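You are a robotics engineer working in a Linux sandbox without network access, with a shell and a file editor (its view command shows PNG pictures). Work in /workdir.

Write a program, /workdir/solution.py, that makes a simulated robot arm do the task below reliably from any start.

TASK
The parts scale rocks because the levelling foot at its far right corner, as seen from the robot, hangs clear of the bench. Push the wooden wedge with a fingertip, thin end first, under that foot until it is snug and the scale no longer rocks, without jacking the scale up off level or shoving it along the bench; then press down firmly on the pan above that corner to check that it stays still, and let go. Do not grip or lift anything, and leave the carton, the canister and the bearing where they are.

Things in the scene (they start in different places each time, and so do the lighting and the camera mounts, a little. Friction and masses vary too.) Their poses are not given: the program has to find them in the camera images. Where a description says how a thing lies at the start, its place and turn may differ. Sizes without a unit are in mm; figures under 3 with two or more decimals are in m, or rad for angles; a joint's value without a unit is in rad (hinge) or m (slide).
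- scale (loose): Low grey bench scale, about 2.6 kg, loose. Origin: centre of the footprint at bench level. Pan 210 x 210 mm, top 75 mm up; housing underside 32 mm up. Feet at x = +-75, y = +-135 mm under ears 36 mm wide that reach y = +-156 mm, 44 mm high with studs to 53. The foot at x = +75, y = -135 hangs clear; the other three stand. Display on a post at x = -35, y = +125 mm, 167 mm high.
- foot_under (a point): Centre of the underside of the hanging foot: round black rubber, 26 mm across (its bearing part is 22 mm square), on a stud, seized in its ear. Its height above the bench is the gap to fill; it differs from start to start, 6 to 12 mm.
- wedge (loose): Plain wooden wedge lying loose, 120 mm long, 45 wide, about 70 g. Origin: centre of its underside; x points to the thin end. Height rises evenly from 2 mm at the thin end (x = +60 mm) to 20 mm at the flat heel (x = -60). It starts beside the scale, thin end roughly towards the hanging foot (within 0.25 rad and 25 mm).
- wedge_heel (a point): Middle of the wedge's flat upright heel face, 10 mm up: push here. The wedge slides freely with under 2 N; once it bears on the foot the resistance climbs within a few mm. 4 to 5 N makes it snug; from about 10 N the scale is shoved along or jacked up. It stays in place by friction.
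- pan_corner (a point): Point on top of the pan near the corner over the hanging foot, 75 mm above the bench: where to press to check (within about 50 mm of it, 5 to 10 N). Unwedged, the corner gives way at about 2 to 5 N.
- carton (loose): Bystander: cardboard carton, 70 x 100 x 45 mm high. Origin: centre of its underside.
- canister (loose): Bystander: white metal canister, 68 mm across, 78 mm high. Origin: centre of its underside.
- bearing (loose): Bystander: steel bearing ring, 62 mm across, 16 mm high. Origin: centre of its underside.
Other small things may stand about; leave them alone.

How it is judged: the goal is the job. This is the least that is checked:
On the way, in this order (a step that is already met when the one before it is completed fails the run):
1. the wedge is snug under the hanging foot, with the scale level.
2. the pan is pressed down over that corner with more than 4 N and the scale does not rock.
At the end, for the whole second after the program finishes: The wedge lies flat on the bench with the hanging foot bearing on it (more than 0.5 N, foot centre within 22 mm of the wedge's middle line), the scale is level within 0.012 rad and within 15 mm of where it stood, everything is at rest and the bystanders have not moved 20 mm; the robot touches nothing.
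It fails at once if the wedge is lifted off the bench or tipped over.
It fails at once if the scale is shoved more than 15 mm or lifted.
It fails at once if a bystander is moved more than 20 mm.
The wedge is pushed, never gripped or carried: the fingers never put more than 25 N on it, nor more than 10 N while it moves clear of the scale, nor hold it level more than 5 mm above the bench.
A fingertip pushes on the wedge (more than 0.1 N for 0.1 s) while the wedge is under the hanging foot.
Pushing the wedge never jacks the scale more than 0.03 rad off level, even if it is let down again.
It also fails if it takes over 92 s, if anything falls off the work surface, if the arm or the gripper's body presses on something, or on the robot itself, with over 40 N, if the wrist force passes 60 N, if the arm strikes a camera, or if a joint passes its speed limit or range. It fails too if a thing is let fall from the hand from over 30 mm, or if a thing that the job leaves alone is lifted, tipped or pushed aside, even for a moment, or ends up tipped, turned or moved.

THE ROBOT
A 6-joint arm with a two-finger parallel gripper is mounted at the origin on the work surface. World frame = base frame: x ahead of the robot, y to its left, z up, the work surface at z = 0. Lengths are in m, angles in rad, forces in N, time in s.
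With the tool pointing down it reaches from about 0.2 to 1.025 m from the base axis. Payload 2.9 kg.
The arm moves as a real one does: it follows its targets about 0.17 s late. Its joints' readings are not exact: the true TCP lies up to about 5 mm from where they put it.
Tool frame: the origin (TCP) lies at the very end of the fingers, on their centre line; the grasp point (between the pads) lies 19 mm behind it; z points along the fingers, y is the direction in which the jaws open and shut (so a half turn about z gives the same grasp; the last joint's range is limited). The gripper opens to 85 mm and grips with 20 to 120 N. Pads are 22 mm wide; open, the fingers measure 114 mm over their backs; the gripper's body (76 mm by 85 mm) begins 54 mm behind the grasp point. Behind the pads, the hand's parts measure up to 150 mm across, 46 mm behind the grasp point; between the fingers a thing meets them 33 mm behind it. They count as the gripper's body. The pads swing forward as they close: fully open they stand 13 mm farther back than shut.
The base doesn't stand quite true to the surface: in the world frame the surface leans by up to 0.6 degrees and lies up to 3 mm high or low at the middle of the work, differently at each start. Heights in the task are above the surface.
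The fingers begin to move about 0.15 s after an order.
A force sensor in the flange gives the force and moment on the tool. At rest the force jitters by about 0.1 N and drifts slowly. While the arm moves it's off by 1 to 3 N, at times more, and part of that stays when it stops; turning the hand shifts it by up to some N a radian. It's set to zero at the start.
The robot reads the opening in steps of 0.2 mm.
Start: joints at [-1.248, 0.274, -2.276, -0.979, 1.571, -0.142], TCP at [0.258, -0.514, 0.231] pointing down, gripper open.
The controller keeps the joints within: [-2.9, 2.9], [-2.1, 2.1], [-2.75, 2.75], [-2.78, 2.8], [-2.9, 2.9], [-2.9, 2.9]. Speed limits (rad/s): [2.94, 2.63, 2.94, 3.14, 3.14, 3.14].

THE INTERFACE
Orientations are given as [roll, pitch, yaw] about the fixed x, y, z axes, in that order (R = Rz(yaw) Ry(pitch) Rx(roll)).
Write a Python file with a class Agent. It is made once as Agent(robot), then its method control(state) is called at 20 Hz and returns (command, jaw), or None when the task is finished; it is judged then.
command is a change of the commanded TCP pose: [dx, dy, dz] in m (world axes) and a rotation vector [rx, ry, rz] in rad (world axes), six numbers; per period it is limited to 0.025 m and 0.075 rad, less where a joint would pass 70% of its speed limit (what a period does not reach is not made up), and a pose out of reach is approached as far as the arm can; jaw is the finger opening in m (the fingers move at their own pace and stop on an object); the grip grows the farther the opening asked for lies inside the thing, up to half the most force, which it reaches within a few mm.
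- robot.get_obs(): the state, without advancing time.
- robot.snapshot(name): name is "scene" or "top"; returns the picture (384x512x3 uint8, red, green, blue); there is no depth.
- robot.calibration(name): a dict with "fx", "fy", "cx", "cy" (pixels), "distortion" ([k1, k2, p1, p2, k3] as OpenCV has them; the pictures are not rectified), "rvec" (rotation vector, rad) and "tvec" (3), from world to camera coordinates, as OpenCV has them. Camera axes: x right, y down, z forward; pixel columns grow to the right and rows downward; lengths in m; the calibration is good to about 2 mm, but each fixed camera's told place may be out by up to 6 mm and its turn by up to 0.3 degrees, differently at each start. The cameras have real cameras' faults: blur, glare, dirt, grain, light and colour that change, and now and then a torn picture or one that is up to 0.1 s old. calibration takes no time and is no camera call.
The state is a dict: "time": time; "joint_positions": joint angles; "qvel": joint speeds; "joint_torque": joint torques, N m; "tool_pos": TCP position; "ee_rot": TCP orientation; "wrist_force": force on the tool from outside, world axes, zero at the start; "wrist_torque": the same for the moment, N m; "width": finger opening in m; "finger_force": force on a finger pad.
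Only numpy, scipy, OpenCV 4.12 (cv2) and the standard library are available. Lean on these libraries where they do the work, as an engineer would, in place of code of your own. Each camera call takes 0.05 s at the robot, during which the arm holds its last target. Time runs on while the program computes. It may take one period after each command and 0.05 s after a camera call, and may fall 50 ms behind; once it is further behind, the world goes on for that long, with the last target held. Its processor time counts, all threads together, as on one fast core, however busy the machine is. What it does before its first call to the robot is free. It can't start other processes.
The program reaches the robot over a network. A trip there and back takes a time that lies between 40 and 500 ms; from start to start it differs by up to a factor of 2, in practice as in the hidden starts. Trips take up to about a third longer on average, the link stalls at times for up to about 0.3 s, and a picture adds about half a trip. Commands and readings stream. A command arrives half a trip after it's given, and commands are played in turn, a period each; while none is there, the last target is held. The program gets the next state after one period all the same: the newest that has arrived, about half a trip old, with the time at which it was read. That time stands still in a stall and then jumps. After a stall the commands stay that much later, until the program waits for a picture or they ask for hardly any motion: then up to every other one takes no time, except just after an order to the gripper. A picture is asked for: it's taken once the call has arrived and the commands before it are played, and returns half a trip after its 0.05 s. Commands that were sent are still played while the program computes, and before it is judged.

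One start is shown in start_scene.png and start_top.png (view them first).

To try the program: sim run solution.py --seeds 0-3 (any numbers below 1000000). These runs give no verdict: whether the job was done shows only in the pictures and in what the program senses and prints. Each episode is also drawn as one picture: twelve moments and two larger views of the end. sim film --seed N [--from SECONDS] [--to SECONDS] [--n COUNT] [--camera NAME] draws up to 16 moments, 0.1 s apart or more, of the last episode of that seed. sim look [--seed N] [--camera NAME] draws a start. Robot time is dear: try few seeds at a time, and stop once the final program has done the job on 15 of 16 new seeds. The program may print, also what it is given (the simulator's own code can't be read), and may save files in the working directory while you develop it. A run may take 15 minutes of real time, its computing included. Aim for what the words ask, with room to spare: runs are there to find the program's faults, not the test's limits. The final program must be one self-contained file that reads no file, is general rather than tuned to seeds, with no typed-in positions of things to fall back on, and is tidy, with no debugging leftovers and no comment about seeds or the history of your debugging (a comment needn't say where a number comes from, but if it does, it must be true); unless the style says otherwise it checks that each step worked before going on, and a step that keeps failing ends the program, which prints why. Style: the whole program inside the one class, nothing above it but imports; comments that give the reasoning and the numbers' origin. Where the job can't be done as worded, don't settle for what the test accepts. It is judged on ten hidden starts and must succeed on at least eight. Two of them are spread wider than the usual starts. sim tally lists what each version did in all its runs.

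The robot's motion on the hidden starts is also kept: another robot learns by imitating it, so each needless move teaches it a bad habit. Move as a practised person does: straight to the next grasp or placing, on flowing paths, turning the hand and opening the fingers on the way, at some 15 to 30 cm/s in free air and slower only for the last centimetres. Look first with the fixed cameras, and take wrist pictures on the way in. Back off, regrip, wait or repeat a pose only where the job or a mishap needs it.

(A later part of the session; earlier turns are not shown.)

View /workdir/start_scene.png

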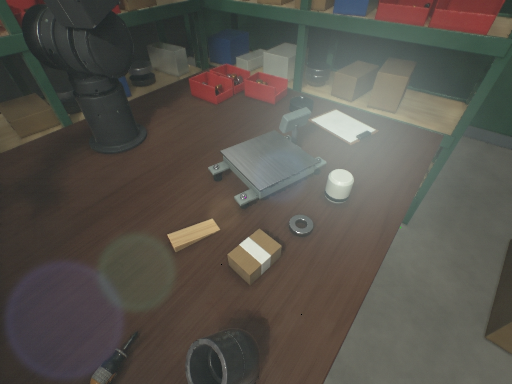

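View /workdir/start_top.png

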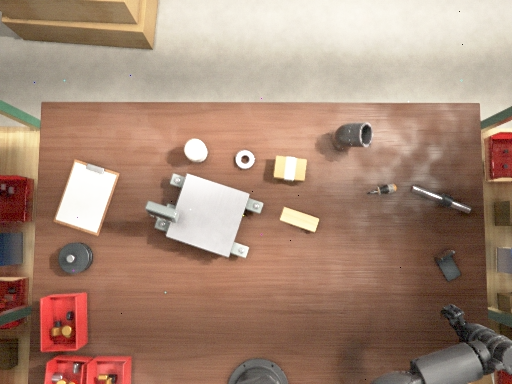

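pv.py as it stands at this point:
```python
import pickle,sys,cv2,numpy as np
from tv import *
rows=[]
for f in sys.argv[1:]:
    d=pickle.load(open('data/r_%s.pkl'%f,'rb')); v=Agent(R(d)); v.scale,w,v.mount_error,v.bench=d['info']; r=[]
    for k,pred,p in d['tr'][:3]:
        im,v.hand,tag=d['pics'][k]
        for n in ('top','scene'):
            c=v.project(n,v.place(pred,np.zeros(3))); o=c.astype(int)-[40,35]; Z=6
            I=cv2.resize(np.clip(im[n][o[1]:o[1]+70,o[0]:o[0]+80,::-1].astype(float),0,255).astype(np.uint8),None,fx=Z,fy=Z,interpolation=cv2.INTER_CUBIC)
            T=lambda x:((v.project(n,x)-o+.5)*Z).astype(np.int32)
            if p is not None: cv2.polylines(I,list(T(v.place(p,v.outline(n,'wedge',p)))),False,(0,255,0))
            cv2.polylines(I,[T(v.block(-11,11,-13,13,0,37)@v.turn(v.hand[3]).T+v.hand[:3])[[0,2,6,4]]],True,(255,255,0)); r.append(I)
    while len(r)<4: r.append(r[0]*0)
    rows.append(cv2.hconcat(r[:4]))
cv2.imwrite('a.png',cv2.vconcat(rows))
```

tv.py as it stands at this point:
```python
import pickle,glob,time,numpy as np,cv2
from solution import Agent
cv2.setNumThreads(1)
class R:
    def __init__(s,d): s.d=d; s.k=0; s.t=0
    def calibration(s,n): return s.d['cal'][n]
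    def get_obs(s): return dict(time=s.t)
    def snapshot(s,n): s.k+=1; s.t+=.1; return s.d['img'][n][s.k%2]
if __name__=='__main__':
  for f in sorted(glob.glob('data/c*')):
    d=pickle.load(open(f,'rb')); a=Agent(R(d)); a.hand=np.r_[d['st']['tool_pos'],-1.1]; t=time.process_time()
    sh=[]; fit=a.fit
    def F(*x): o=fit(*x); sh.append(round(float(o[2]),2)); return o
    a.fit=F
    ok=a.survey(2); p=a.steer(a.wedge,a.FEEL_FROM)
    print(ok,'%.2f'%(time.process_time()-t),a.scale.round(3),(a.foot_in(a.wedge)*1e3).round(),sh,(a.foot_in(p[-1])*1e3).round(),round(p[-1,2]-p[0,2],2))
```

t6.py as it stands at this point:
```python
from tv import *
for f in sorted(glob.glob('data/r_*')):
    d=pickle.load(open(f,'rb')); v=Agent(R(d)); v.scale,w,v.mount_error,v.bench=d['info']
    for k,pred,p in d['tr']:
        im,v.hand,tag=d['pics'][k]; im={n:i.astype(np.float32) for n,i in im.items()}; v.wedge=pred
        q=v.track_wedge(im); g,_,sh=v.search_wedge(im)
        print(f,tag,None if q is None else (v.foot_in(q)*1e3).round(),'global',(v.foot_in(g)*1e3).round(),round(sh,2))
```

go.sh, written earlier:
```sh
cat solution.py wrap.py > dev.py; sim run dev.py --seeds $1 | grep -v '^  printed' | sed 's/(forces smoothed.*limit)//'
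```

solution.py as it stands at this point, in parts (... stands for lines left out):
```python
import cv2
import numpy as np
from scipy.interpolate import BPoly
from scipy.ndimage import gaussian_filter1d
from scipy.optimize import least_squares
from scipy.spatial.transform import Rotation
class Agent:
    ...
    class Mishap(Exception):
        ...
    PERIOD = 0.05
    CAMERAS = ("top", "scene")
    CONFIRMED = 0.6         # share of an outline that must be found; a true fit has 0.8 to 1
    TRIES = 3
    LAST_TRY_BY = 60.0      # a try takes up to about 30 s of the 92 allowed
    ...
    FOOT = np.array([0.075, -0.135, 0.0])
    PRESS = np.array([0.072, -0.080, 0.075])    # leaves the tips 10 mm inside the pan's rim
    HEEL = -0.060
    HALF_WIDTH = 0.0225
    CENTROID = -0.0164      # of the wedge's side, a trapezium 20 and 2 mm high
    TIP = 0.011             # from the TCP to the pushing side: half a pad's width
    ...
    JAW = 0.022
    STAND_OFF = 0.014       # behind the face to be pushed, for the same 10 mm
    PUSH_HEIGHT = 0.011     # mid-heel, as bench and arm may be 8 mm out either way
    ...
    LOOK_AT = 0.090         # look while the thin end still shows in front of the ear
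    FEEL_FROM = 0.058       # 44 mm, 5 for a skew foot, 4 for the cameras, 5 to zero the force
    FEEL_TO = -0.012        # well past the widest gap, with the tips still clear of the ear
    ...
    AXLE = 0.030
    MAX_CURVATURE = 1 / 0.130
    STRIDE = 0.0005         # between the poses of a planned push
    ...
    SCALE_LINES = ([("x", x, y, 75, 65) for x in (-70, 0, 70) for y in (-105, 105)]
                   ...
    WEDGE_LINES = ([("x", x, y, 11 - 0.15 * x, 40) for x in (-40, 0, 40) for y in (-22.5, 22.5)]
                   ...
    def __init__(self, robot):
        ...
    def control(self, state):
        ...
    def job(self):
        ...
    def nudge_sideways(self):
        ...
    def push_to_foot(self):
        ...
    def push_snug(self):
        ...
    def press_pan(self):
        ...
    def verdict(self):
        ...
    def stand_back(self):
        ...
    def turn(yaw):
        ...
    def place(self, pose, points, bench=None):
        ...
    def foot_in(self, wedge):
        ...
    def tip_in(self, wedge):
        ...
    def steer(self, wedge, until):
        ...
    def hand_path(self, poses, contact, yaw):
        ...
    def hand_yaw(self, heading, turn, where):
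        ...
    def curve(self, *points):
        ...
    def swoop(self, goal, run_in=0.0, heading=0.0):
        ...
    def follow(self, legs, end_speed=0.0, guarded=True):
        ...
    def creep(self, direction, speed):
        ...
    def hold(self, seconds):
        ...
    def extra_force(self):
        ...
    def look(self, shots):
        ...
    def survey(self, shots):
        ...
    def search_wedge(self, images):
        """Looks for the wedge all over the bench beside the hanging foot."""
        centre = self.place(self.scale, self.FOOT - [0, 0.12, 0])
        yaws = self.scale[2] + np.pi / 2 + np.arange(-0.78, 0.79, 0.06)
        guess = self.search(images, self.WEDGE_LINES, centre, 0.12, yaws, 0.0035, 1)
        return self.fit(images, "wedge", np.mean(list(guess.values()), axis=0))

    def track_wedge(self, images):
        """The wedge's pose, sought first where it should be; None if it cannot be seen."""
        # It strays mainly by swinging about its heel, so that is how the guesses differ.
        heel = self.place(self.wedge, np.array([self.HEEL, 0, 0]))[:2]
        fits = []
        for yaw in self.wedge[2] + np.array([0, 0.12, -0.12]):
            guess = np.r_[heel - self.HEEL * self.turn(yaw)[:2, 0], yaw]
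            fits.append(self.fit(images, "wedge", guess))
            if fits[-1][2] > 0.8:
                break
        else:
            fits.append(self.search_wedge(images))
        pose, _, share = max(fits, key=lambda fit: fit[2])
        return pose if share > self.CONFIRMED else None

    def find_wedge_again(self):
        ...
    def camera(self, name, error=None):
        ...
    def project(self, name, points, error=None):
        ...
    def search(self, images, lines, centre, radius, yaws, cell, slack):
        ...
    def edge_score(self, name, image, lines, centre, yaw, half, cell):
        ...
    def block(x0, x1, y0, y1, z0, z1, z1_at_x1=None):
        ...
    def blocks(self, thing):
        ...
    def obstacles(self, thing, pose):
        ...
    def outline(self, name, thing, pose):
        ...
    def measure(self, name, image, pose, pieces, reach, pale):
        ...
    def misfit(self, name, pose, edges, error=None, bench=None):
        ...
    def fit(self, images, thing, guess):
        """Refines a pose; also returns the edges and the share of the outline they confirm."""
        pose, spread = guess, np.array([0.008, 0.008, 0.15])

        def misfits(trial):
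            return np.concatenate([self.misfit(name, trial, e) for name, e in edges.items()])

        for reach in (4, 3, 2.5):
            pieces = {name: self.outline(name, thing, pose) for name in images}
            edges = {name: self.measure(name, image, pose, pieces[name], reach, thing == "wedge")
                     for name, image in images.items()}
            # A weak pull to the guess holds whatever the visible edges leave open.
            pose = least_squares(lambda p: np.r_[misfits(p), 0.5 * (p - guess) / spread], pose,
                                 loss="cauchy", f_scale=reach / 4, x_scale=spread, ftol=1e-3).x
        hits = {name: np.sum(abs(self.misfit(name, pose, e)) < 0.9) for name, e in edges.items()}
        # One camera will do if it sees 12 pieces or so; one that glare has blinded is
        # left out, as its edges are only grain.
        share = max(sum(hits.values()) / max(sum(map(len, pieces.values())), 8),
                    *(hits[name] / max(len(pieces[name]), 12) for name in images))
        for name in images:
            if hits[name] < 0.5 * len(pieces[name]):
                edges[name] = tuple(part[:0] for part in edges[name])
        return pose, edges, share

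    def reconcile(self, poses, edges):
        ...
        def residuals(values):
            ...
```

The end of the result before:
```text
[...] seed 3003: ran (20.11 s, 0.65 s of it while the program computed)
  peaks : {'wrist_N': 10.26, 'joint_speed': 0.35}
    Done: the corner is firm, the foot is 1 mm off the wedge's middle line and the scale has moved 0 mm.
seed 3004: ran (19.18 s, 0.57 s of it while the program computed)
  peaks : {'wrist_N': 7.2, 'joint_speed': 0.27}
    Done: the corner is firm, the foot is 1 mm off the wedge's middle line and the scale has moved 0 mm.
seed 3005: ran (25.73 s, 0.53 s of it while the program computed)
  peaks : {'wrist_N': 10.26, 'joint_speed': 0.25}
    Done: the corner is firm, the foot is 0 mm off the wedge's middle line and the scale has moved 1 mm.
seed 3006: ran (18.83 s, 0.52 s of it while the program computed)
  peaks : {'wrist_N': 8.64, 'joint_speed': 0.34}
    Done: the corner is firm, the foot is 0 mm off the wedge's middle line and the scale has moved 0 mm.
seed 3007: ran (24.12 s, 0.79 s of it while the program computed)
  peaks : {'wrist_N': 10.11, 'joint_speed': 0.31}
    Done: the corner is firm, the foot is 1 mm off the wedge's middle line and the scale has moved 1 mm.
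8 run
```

```bash
cd /workdir; sim run solution.py --seeds 3008-3015 | grep -vE '^  printed|drawn' | sed 's/(forces smoothed.*limit)//'; python3 - <<'E'
import cv2,glob
T=[]
for s in range(3000,3016):
    I=cv2.imread(glob.glob('/workdir/pics/film_*_%d.png'%s)[0]); T.append(cv2.resize(I[760:1040,780:1140],None,fx=1.35,fy=1.35,interpolation=cv2.INTER_CUBIC))
cv2.imwrite('/workdir/a.png',cv2.vconcat([cv2.hconcat(T[i:i+4]) for i in range(0,16,4)]))
E
sim tally
```

View /workdir/a.png

```text
seed 3008: ran (22.09 s, 0.88 s of it while the program computed)
  peaks : {'wrist_N': 8.42, 'joint_speed': 0.31}
    Try 1 failed: the wedge did not follow the fingertips.
    Done: the corner is firm, the foot is 4 mm off the wedge's middle line and the scale has moved 1 mm.
seed 3009: ran (23.84 s, 0.65 s of it while the program computed)
  peaks : {'wrist_N': 7.95, 'joint_speed': 0.37}
    Done: the corner is firm, the foot is 0 mm off the wedge's middle line and the scale has moved 1 mm.
seed 3010: ran (24.6 s, 0.59 s of it while the program computed)
  peaks : {'wrist_N': 9.46, 'joint_speed': 0.38}
    Done: the corner is firm, the foot is 0 mm off the wedge's middle line and the scale has moved 0 mm.
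seed 3011: ran (23.21 s, 0.71 s of it while the program computed)
  peaks : {'wrist_N': 10.25, 'joint_speed': 0.36}
    Done: the corner is firm, the foot is 1 mm off the wedge's middle line and the scale has moved 0 mm.
seed 3012: ran (24.74 s, 0.63 s of it while the program computed)
  peaks : {'wrist_N': 10.16, 'joint_speed': 0.34}
    Done: the corner is firm, the foot is 0 mm off the wedge's middle line and the scale has moved 1 mm.
seed 3013: ran (24.47 s, 0.62 s of it while the program computed)
  peaks : {'wrist_N': 10.75, 'joint_speed': 0.34}
    Done: the corner is firm, the foot is 1 mm off the wedge's middle line and the scale has moved 0 mm.
seed 3014: ran (19.74 s, 0.53 s of it while the program computed)
  peaks : {'wrist_N': 10.76, 'joint_speed': 0.24}
    Done: the corner is firm, the foot is 1 mm off the wedge's middle line and the scale has moved 0 mm.
seed 3015: ran (25.19 s, 0.71 s of it while the program computed)
  peaks : {'wrist_N': 9.42, 'joint_speed': 0.37}
    Done: the corner is firm, the foot is 2 mm off the wedge's middle line and the scale has moved 1 mm.
8 run
version 1, cap.py: 12 runs, on seeds 0-11; peak wrist force 0 N, highest fall 0 mm, largest shift of a thing to be left alone 0 mm
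version 2, e1.py: 2 runs, on seeds 1,7; peak wrist force 16 N, highest fall 0 mm, largest shift of a thing to be left alone 3 mm
version 3, dev.py: 3 runs, on seeds 2-4; peak wrist force 12 N, highest fall 0 mm, largest shift of a thing to be left alone 0 mm
version 4, dev.py: 4 runs, on seeds 4-5,8-9; peak wrist force 9 N, highest fall 0 mm, largest shift of a thing to be left alone 0 mm
version 5, dev.py: 2 runs, on seeds 5,9; peak wrist force 9 N, highest fall 0 mm, largest shift of a thing to be left alone 2 mm
version 6, dev.py: 1 runs, on seeds 4; peak wrist force 14 N, highest fall 0 mm, largest shift of a thing to be left alone 0 mm
version 7, dev.py: 1 runs, on seeds 7; peak wrist force 2 N, highest fall 0 mm, largest shift of a thing to be left alone 10 mm
version 8, dev.py: 1 runs, on seeds 4; peak wrist force 13 N, highest fall 0 mm, largest shift of a thing to be left alone 0 mm
version 9, dev.py: 6 runs, on seeds 100-105; peak wrist force 10 N, highest fall 0 mm, largest shift of a thing to be left alone 3 mm
version 10, dev.py: 3 runs, on seeds 103,2005-2006; peak wrist force 13 N, highest fall 0 mm, largest shift of a thing to be left alone 0 mm
version 11, solution.py: 8 runs, on seeds 2000-2007; peak wrist force 15 N, highest fall 0 mm, largest shift of a thing to be left alone 1 mm
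version 12, solution.py as it stands: 16 runs, on seeds 3000-3015; peak wrist force 12 N, highest fall 0 mm, largest shift of a thing to be left alone 0 mm
```

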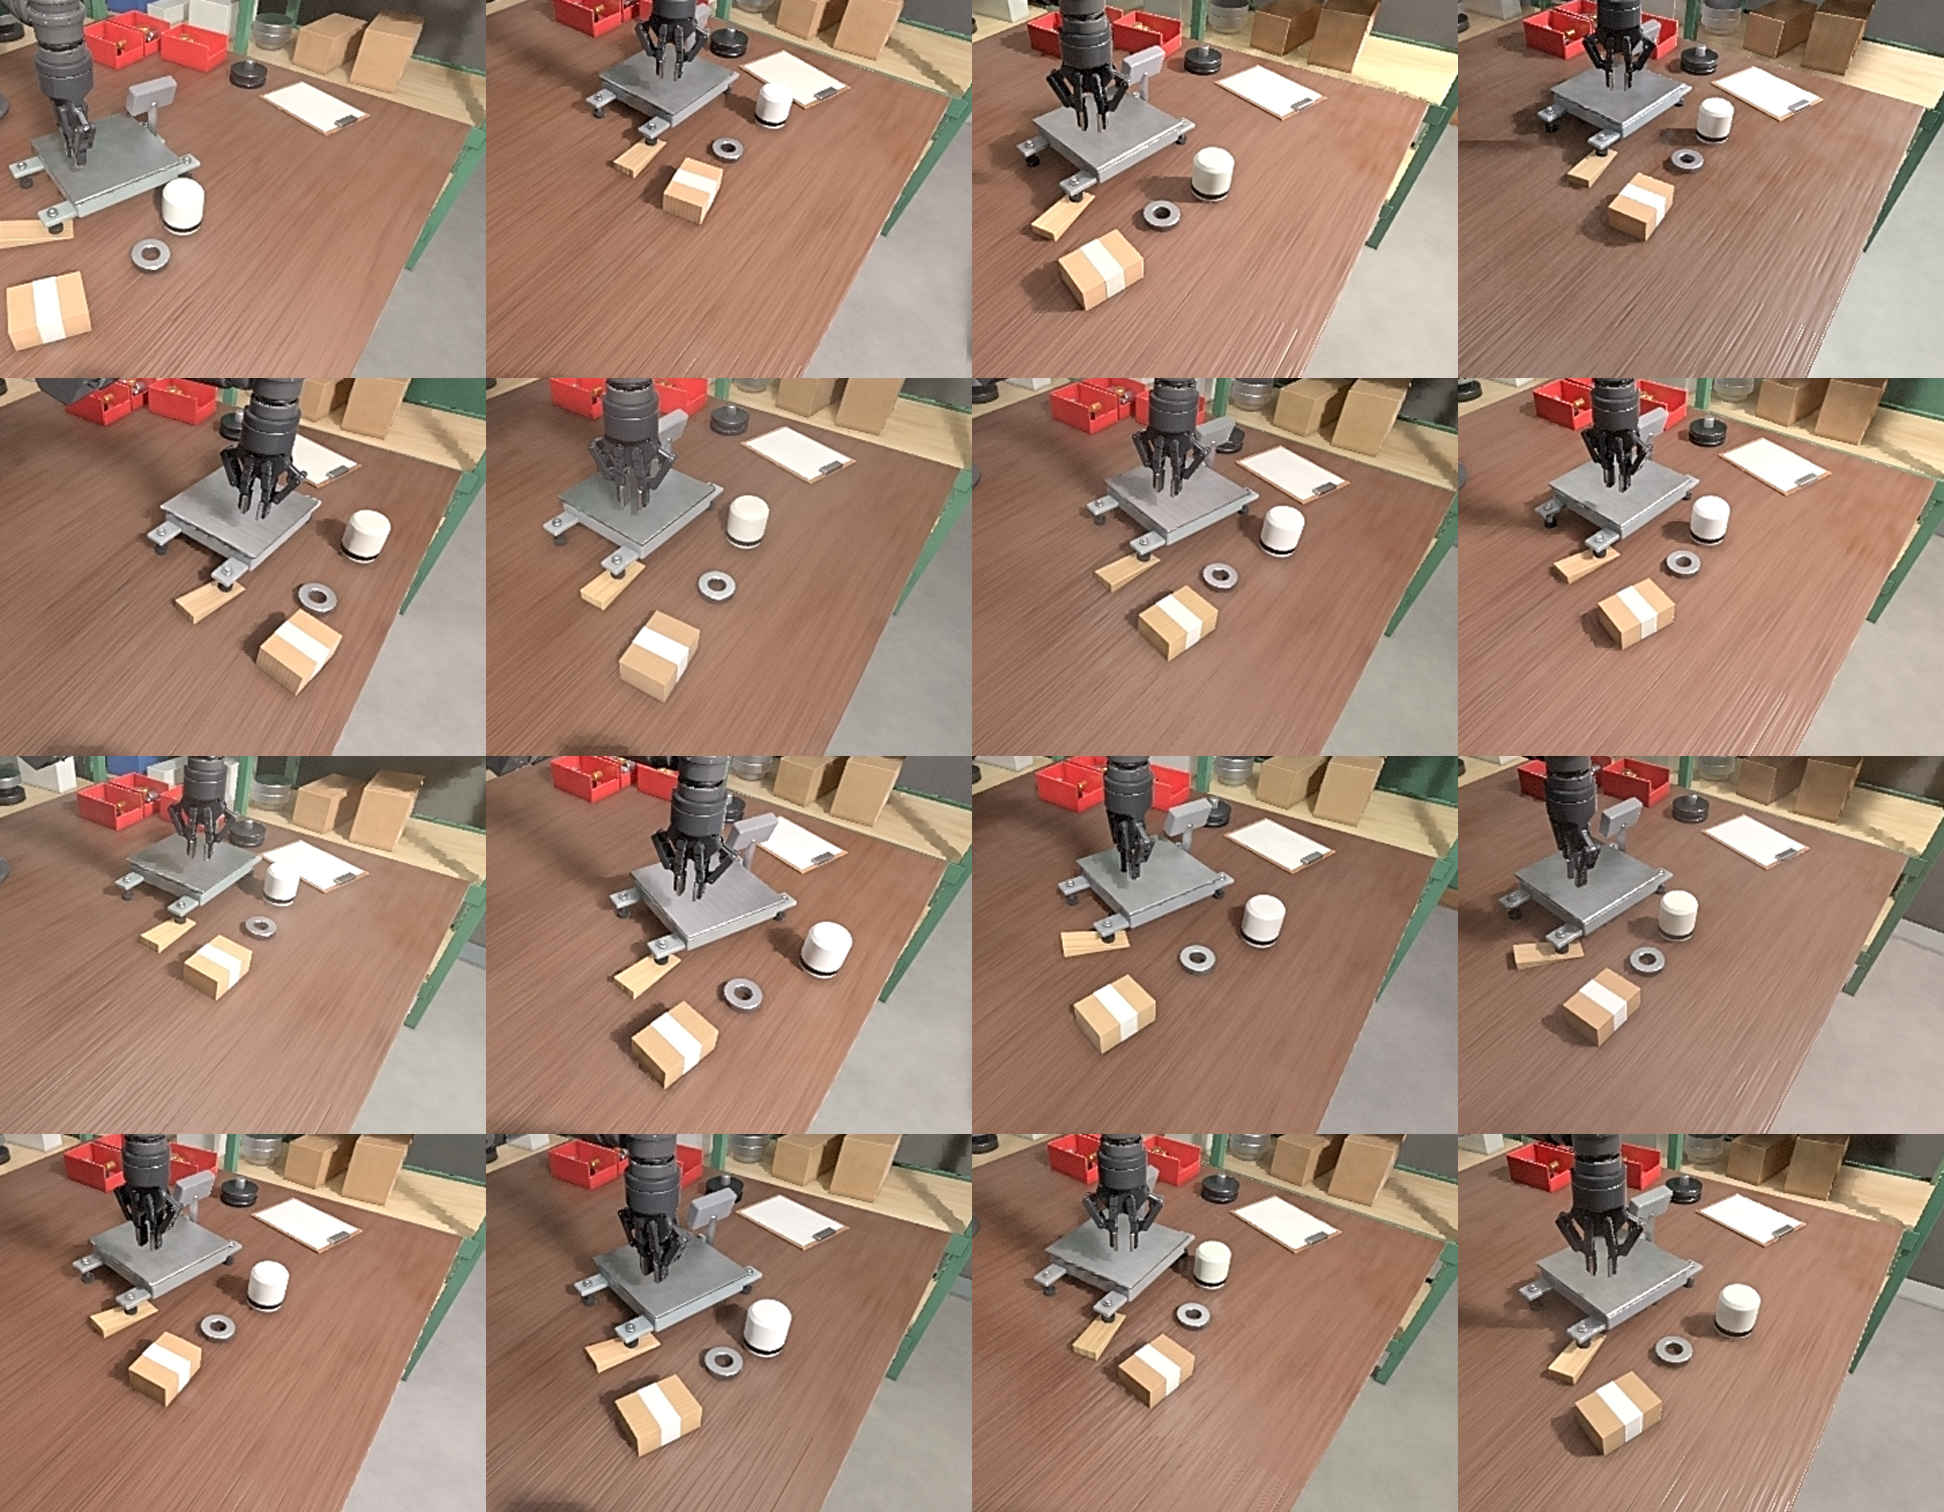

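```bash
cd /workdir; sim film --seed 3008 --from 4.5 --to 12 --n 12 --camera top; rm -rf __pycache__; python3 -m pyflakes solution.py 2>/dev/null; grep -nE 'seed|open\(|pickle' solution.py; ls pics | grep part
```

```text
picture: /workdir/pics/part_2_3008.png
part_0_1.png
part_1_9.png
part_2_3008.png
```

View /workdir/pics/part_2_3008.png

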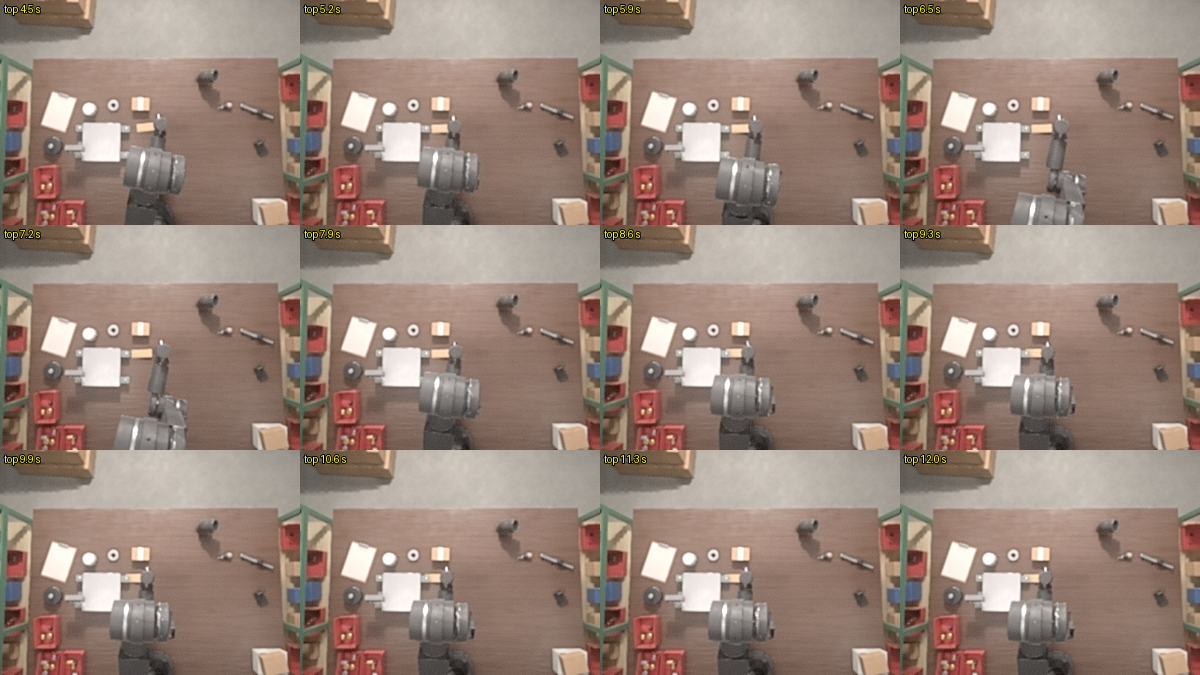

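```bash
cd /workdir; rm data/r_*; bash go.sh 3008 | grep -v drawn; python3 pv.py $(ls data | grep ^r_ | sed 's/r_//;s/.pkl//')
```

View /workdir/a.png

```text
seed 3008: ran (22.09 s, 0.88 s of it while the program computed)
  peaks : {'wrist_N': 8.42, 'joint_speed': 0.31}
    survey True [ 0.447  0.315 -0.014] foot [135. -11.] rel 0.17 delay 0.29
     track push pred [90.  -2.9] ('seen', array([60.4, -1.3]), 'dyaw -0.014', 'rel 0.06') (np.float64(0.88), [7, 1])
    Try 1 failed: the wedge did not follow the fingertips.
     track push pred [60.4 -1.3] ('seen', array([76.8, -0.8]), 'dyaw -0.005', 'rel 0.05') (np.float64(0.83), [8, 7])
     track push pred [57.8 -0.1] ('seen', array([57.9,  4. ]), 'dyaw 0.004', 'rel 0.04') (np.float64(0.75), [3, 3])
     snug t=12.9 final [-5.2  0.1  3. ] peak 5.2
     press zerr 4.4 sink 0.09 hold [-3.7 -0.5  7. ] peak 7.2 q6 1.53
     track press pred [42.1  4. ] ('seen', array([41.1,  4. ]), 'dyaw -0.026', 'rel 0.01') (np.float64(0.92), [7, 5])
    Done: the corner is firm, the foot is 4 mm off the wedge's middle line and the scale has moved 1 mm.
    446_314
1 run
```

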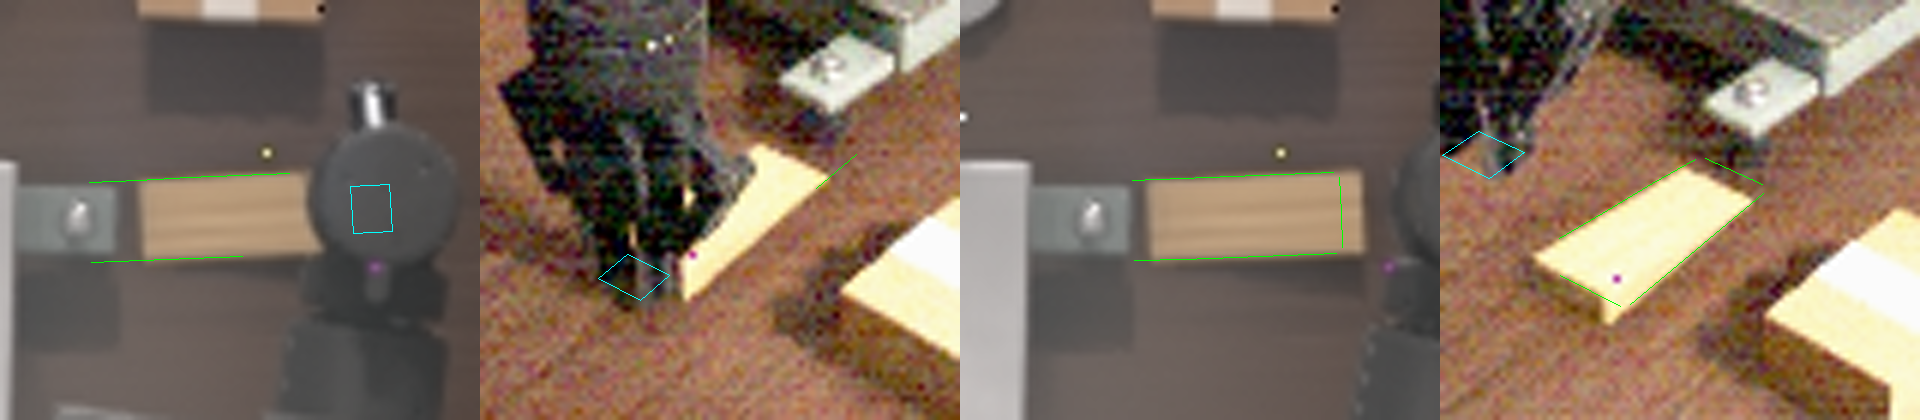

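```bash
cd /workdir; cat > t6.py <<'E'
from tv import *
np.set_printoptions(precision=1,suppress=True,linewidth=200)
for f in sorted(glob.glob('data/r_*')):
    d=pickle.load(open(f,'rb')); v=Agent(R(d)); v.scale,w,v.mount_error,v.bench=d['info']
    for k,pred,p in d['tr']:
        im,v.hand,tag=d['pics'][k]; im={n:i.astype(np.float32) for n,i in im.items()}; v.wedge=pred
        q,E,s=v.fit(im,'wedge',pred); g,_,sh=v.search_wedge(im); t=v.track_wedge(im)
        print(tag,'local',(v.foot_in(q)*1e3),round(s,2),'global',(v.foot_in(g)*1e3),round(sh,2),'track',None if t is None else v.foot_in(t)*1e3)
        for n in E: print('   ',n,len(v.outline(n,'wedge',q)),v.misfit(n,q,E[n]),(E[n][0][:,0]*1e3).round())
E
python3 t6.py
```

```text
push local [92.4 -2. ] 0.62 global [60.4 -1.3] 0.88 track [60.4 -1.3]
    top 5 [-0.1  0.1  0.   0.1 -0.1] [14. 42. 60. 42. 14.]
    scene 0 [] []
push local [76.8 -0.8] 0.83 global [88.9 -1. ] 0.95 track [76.8 -0.8]
    top 10 [-0.2 -0.3 -0.1  0.1  0.1  0.2 -0.   0.1] [-42. -14.  14.  42.  42.  14. -14. -42.]
    scene 8 [-0.1  0.  -0.2  0.   0.3  0.3  0.3] [ 37.  -0. -37. -60. -37.   0.  37.]
push local [57.9  4. ] 0.75 global [57.4  4.1] 0.75 track [57.9  4. ]
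    top 3 [-0.1  0.1  0.2] [14. 42. 14.]
    scene 3 [-0.3 -0.2 -0. ] [ 37.  -0. -37.]
press local [41.1  4. ] 0.92 global [41.1  4. ] 0.92 track [41.1  4. ]
    top 7 [ 0.  -0.1 -0.1  0.1  0.1  0.1  0.1] [-60. -42. -14.  42.  14. -14. -42.]
    scene 6 [-0.2 -0.3 -0.3  0.  -0. ] [ 37.  -0. -37. -37.  -0.]
```

```bash
cd /workdir; python3 - <<'E'
s=open('solution.py').read()
def rep(a,b):
    global s
    assert s.count(a)==1,a
    s=s.replace(a,b)
rep('''        return self.fit(images, "wedge", np.mean(list(guess.values()), axis=0))
''','''        pose, edges, share = self.fit(images, "wedge", np.mean(list(guess.values()), axis=0))
        # The two sides alone would fit anywhere along their line, so an end has to show.
        at_end = any(np.isclose(abs(points[:, 0]), -self.HEEL).any()
                     for points, _, _ in edges.values())
        return pose, edges, share * at_end
''')
rep("if fits[-1][2] > 0.8:","if fits[-1][2] > 0.9:")
rep("pieces.values())), 8),","pieces.values())), 5),")
rep('''        # One camera will do if it sees 12 pieces or so; one that glare has blinded is
        # left out, as its edges are only grain.''','''        # Fewer than 5 pieces prove little. One camera by itself will do if it sees 12 or
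        # so; one that glare has blinded is left out, as its edges are only grain.''')
open('solution.py','w').write(s)
E
awk 'length>100' solution.py; python3 t6.py | grep local; python3 tv.py | cut -c1-90
```

```text
push local [92.4 -2. ] 1.0 global [60.4 -1.3] 0.0 track [92.4 -2. ]
push local [76.8 -0.8] 0.83 global [88.9 -1. ] 0.95 track [88.9 -1. ]
push local [57.9  4. ] 1.0 global [57.4  4.1] 0.0 track [57.9  4. ]
press local [41.1  4. ] 0.92 global [41.1  4. ] 0.92 track [41.1  4. ]
True 0.83 [ 0.518  0.048 -0.352] [152.  29.] [1.0, 0.9, 1.0, 1.0, 1.0] [58.  0.] 0.37
True 0.76 [0.6   0.265 0.074] [118.  -7.] [1.0, 0.91, 1.0, 0.83, 0.91] [58. -0.] -0.11
True 0.79 [ 0.528  0.11  -0.395] [131.  19.] [1.0, 0.93, 1.0, 1.0, 1.0] [58.  0.] 0.27
True 0.77 [ 0.548  0.158 -0.105] [134. -18.] [1.0, 0.64, 1.0, 0.71, 0.92] [58. -0.] -0.26
True 0.78 [ 0.52   0.164 -0.365] [114. -28.] [1.0, 1.0, 1.0, 1.0, 1.0] [58. -1.] -0.46
True 0.80 [ 0.558  0.281 -0.259] [139.  26.] [1.0, 0.96, 1.0, 0.92, 1.0] [58.  0.] 0.36
True 0.77 [ 0.597  0.236 -0.284] [166.  -5.] [1.0, 0.92, 1.0, 0.92, 0.92] [58. -0.] -0.06
True 0.80 [ 0.553  0.159 -0.21 ] [125.  -4.] [1.0, 0.88, 1.0, 0.92, 0.92] [58. -0.] -0.07
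True 0.78 [ 0.612  0.243 -0.012] [105.  48.] [1.0, 1.0, 1.0, 0.71, 0.83] [58. 23.] 0.48
True 0.76 [ 0.454  0.239 -0.009] [137.  22.] [1.0, 0.87, 1.0, 0.95, 0.95] [58.  0.] 0.31
True 0.76 [ 0.53   0.094 -0.327] [127. -13.] [1.0, 1.0, 1.0, 1.0, 1.0] [58. -0.] -0.2
True 0.74 [ 0.418  0.182 -0.383] [162. -15.] [0.88, 0.69, 1.0, 1.0, 1.0] [58. -0.] -0.18
```

```bash
cd /workdir; for r in 4000-4007 4008-4015; do sim run solution.py --seeds $r | grep -vE '^  printed|drawn' | sed 's/(forces smoothed.*limit)//'; done; python3 - <<'E'
import cv2,glob
T=[]
for s in range(4000,4016):
    I=cv2.imread(glob.glob('/workdir/pics/film_*_%d.png'%s)[0]); T.append(cv2.resize(I[760:1040,720:1080],None,fx=1.35,fy=1.35,interpolation=cv2.INTER_CUBIC))
cv2.imwrite('/workdir/a.png',cv2.vconcat([cv2.hconcat(T[i:i+4]) for i in range(0,16,4)]))
E
sim tally | tail -2
```

View /workdir/a.png

```text
seed 4000: ran (22.39 s, 0.62 s of it while the program computed)
  peaks : {'wrist_N': 8.22, 'joint_speed': 0.23}
    Done: the corner is firm, the foot is 1 mm off the wedge's middle line and the scale has moved 0 mm.
seed 4001: ran (20.46 s, 0.63 s of it while the program computed)
  peaks : {'wrist_N': 8.38, 'joint_speed': 0.31}
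    Done: the corner is firm, the foot is 0 mm off the wedge's middle line and the scale has moved 0 mm.
seed 4002: ran (19.49 s, 0.8 s of it while the program computed)
  peaks : {'wrist_N': 9.96, 'joint_speed': 0.36}
    Done: the corner is firm, the foot is 0 mm off the wedge's middle line and the scale has moved 0 mm.
seed 4003: ran (24.24 s, 0.66 s of it while the program computed)
  peaks : {'wrist_N': 7.89, 'joint_speed': 0.26}
    Done: the corner is firm, the foot is 1 mm off the wedge's middle line and the scale has moved 0 mm.
seed 4004: ran (20.24 s, 0.56 s of it while the program computed)
  peaks : {'wrist_N': 8.33, 'joint_speed': 0.29}
    Done: the corner is firm, the foot is 1 mm off the wedge's middle line and the scale has moved 0 mm.
seed 4005: ran (26.97 s, 0.62 s of it while the program computed)
  peaks : {'wrist_N': 9.96, 'joint_speed': 0.26}
    Done: the corner is firm, the foot is 1 mm off the wedge's middle line and the scale has moved 0 mm.
seed 4006: ran (24.88 s, 0.62 s of it while the program computed)
  peaks : {'wrist_N': 10.29, 'joint_speed': 0.43}
    Done: the corner is firm, the foot is 0 mm off the wedge's middle line and the scale has moved 0 mm.
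seed 4007: ran (18.22 s, 0.57 s of it while the program computed)
  peaks : {'wrist_N': 9.41, 'joint_speed': 0.43}
    Done: the corner is firm, the foot is 2 mm off the wedge's middle line and the scale has moved 0 mm.
8 run
seed 4008: ran (25.42 s, 0.66 s of it while the program computed)
  peaks : {'wrist_N': 7.87, 'joint_speed': 0.24}
    Done: the corner is firm, the foot is 2 mm off the wedge's middle line and the scale has moved 0 mm.
seed 4009: ran (26.03 s, 0.7 s of it while the program computed)
  peaks : {'wrist_N': 9.5, 'joint_speed': 0.35}
    Done: the corner is firm, the foot is 2 mm off the wedge's middle line and the scale has moved 1 mm.
seed 4010: ran (20.41 s, 0.64 s of it while the program computed)
  peaks : {'wrist_N': 8.03, 'joint_speed': 0.23}
    Done: the corner is firm, the foot is 0 mm off the wedge's middle line and the scale has moved 0 mm.
seed 4011: ran (25.1 s, 0.59 s of it while the program computed)
  peaks : {'wrist_N': 10.68, 'joint_speed': 0.25}
    Done: the corner is firm, the foot is 0 mm off the wedge's middle line and the scale has moved 0 mm.
seed 4012: ran (26.35 s, 0.61 s of it while the program computed)
  peaks : {'wrist_N': 8.98, 'joint_speed': 0.34}
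    Done: the corner is firm, the foot is 3 mm off the wedge's middle line and the scale has moved 0 mm.
seed 4013: ran (26.57 s, 0.61 s of it while the program computed)
  peaks : {'wrist_N': 9.22, 'joint_speed': 0.3}
    Done: the corner is firm, the foot is 0 mm off the wedge's middle line and the scale has moved 0 mm.
seed 4014: ran (23.46 s, 0.6 s of it while the program computed)
  peaks : {'wrist_N': 9.7, 'joint_speed': 0.28}
    Done: the corner is firm, the foot is 0 mm off the wedge's middle line and the scale has moved 1 mm.
seed 4015: ran (21.82 s, 0.66 s of it while the program computed)
  peaks : {'wrist_N': 8.19, 'joint_speed': 0.25}
    Done: the corner is firm, the foot is 1 mm off the wedge's middle line and the scale has moved 0 mm.
8 run
version 13, dev.py: 1 runs, on seeds 3008; peak wrist force 8 N, highest fall 0 mm, largest shift of a thing to be left alone 0 mm
version 14, solution.py as it stands: 16 runs, on seeds 4000-4015; peak wrist force 11 N, highest fall 0 mm, largest shift of a thing to be left alone 0 mm
```

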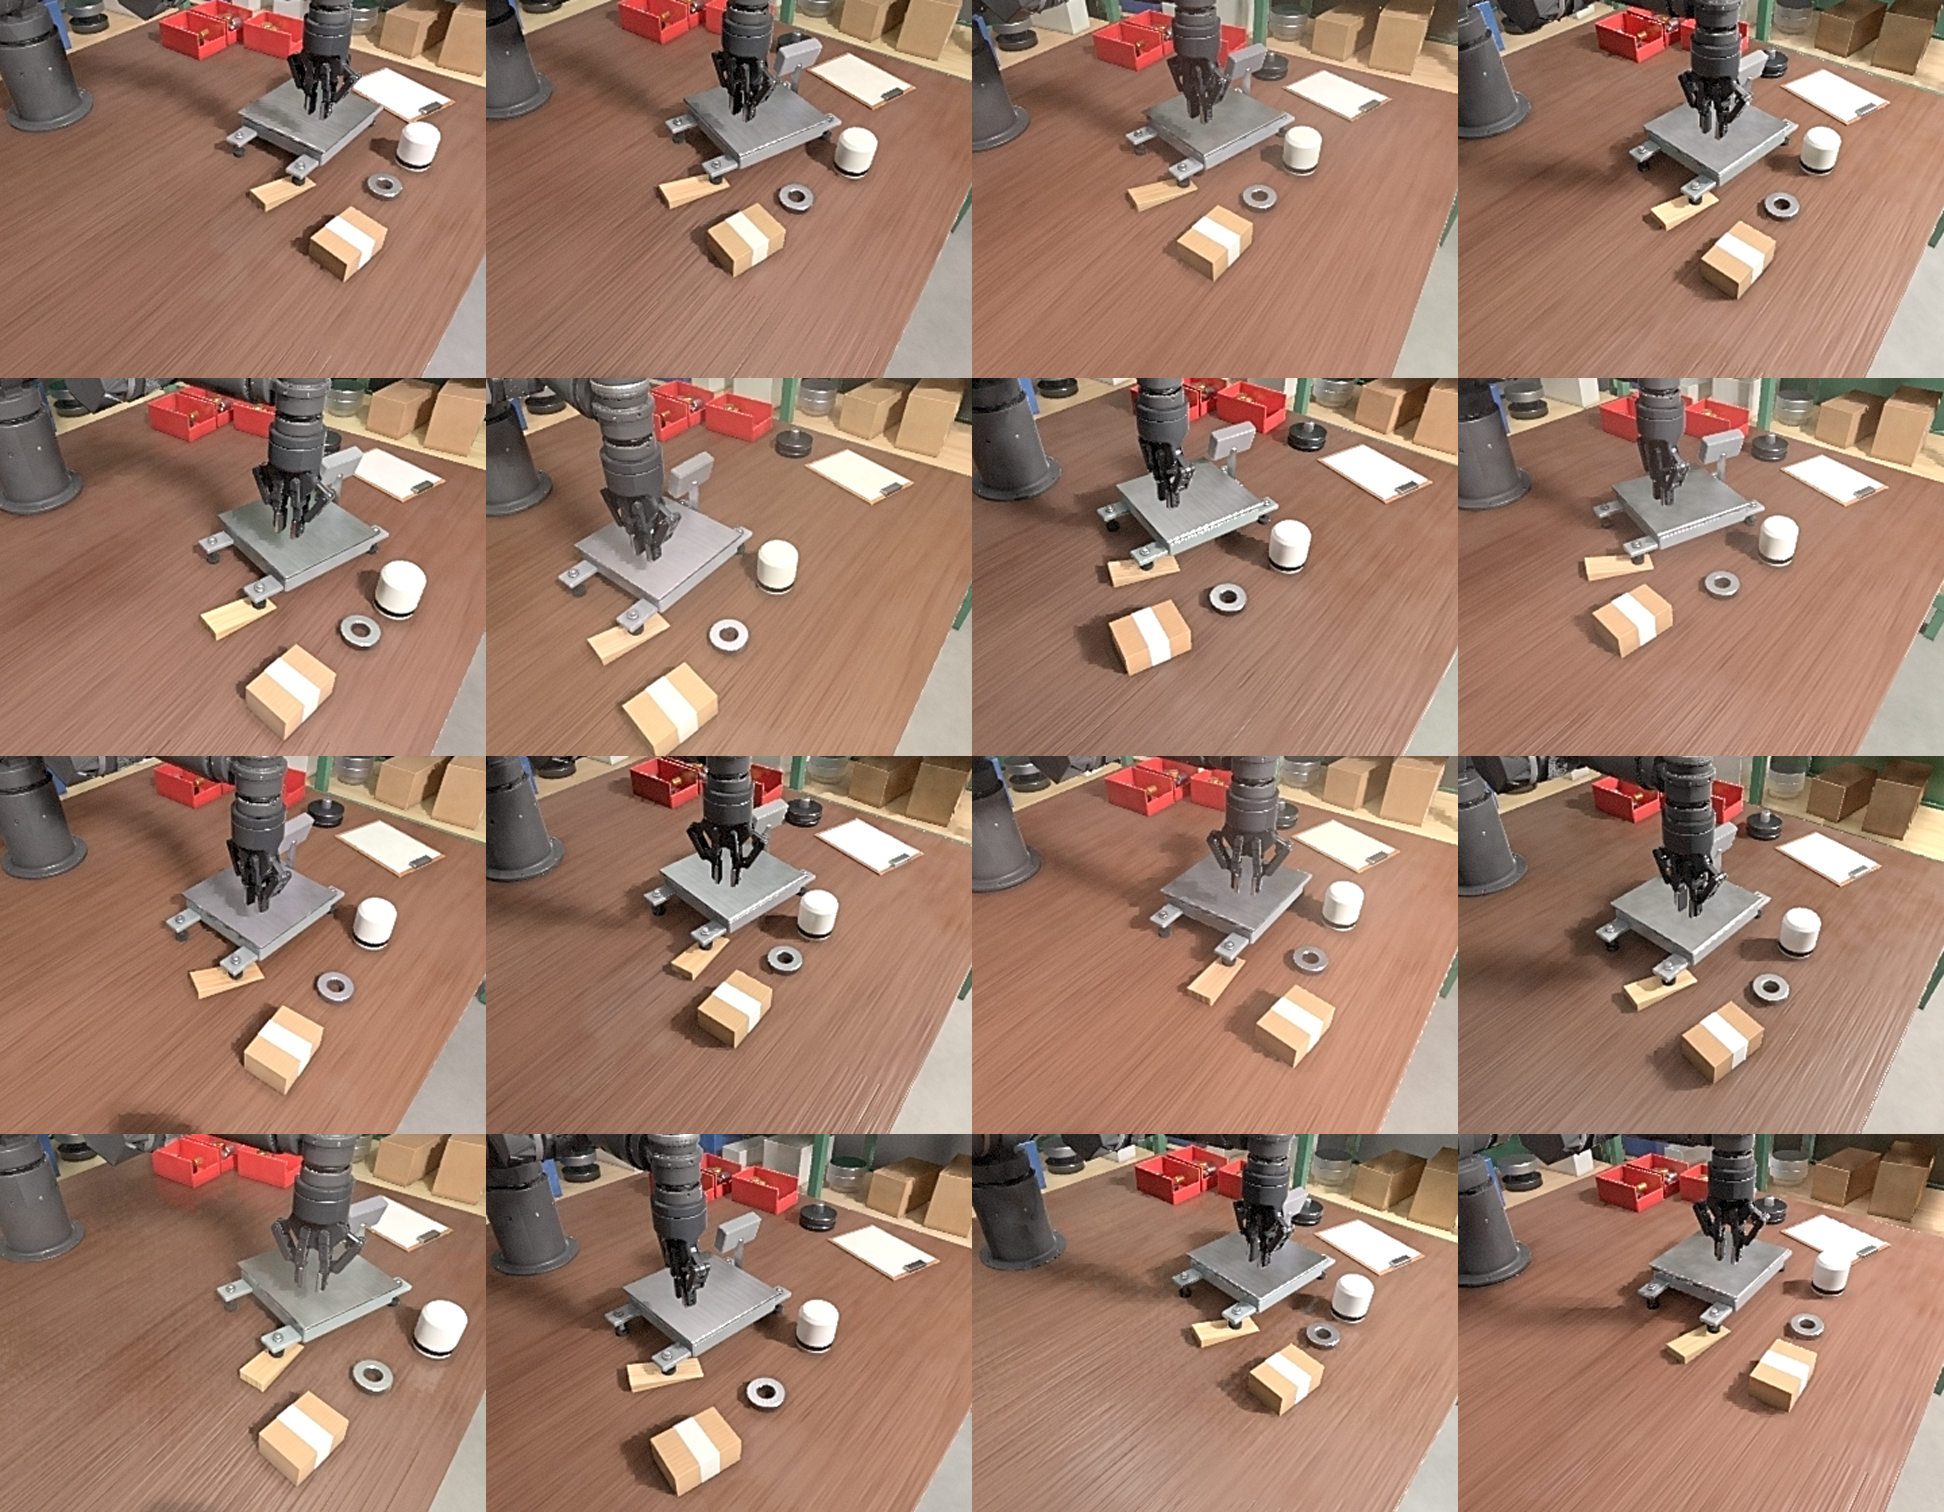

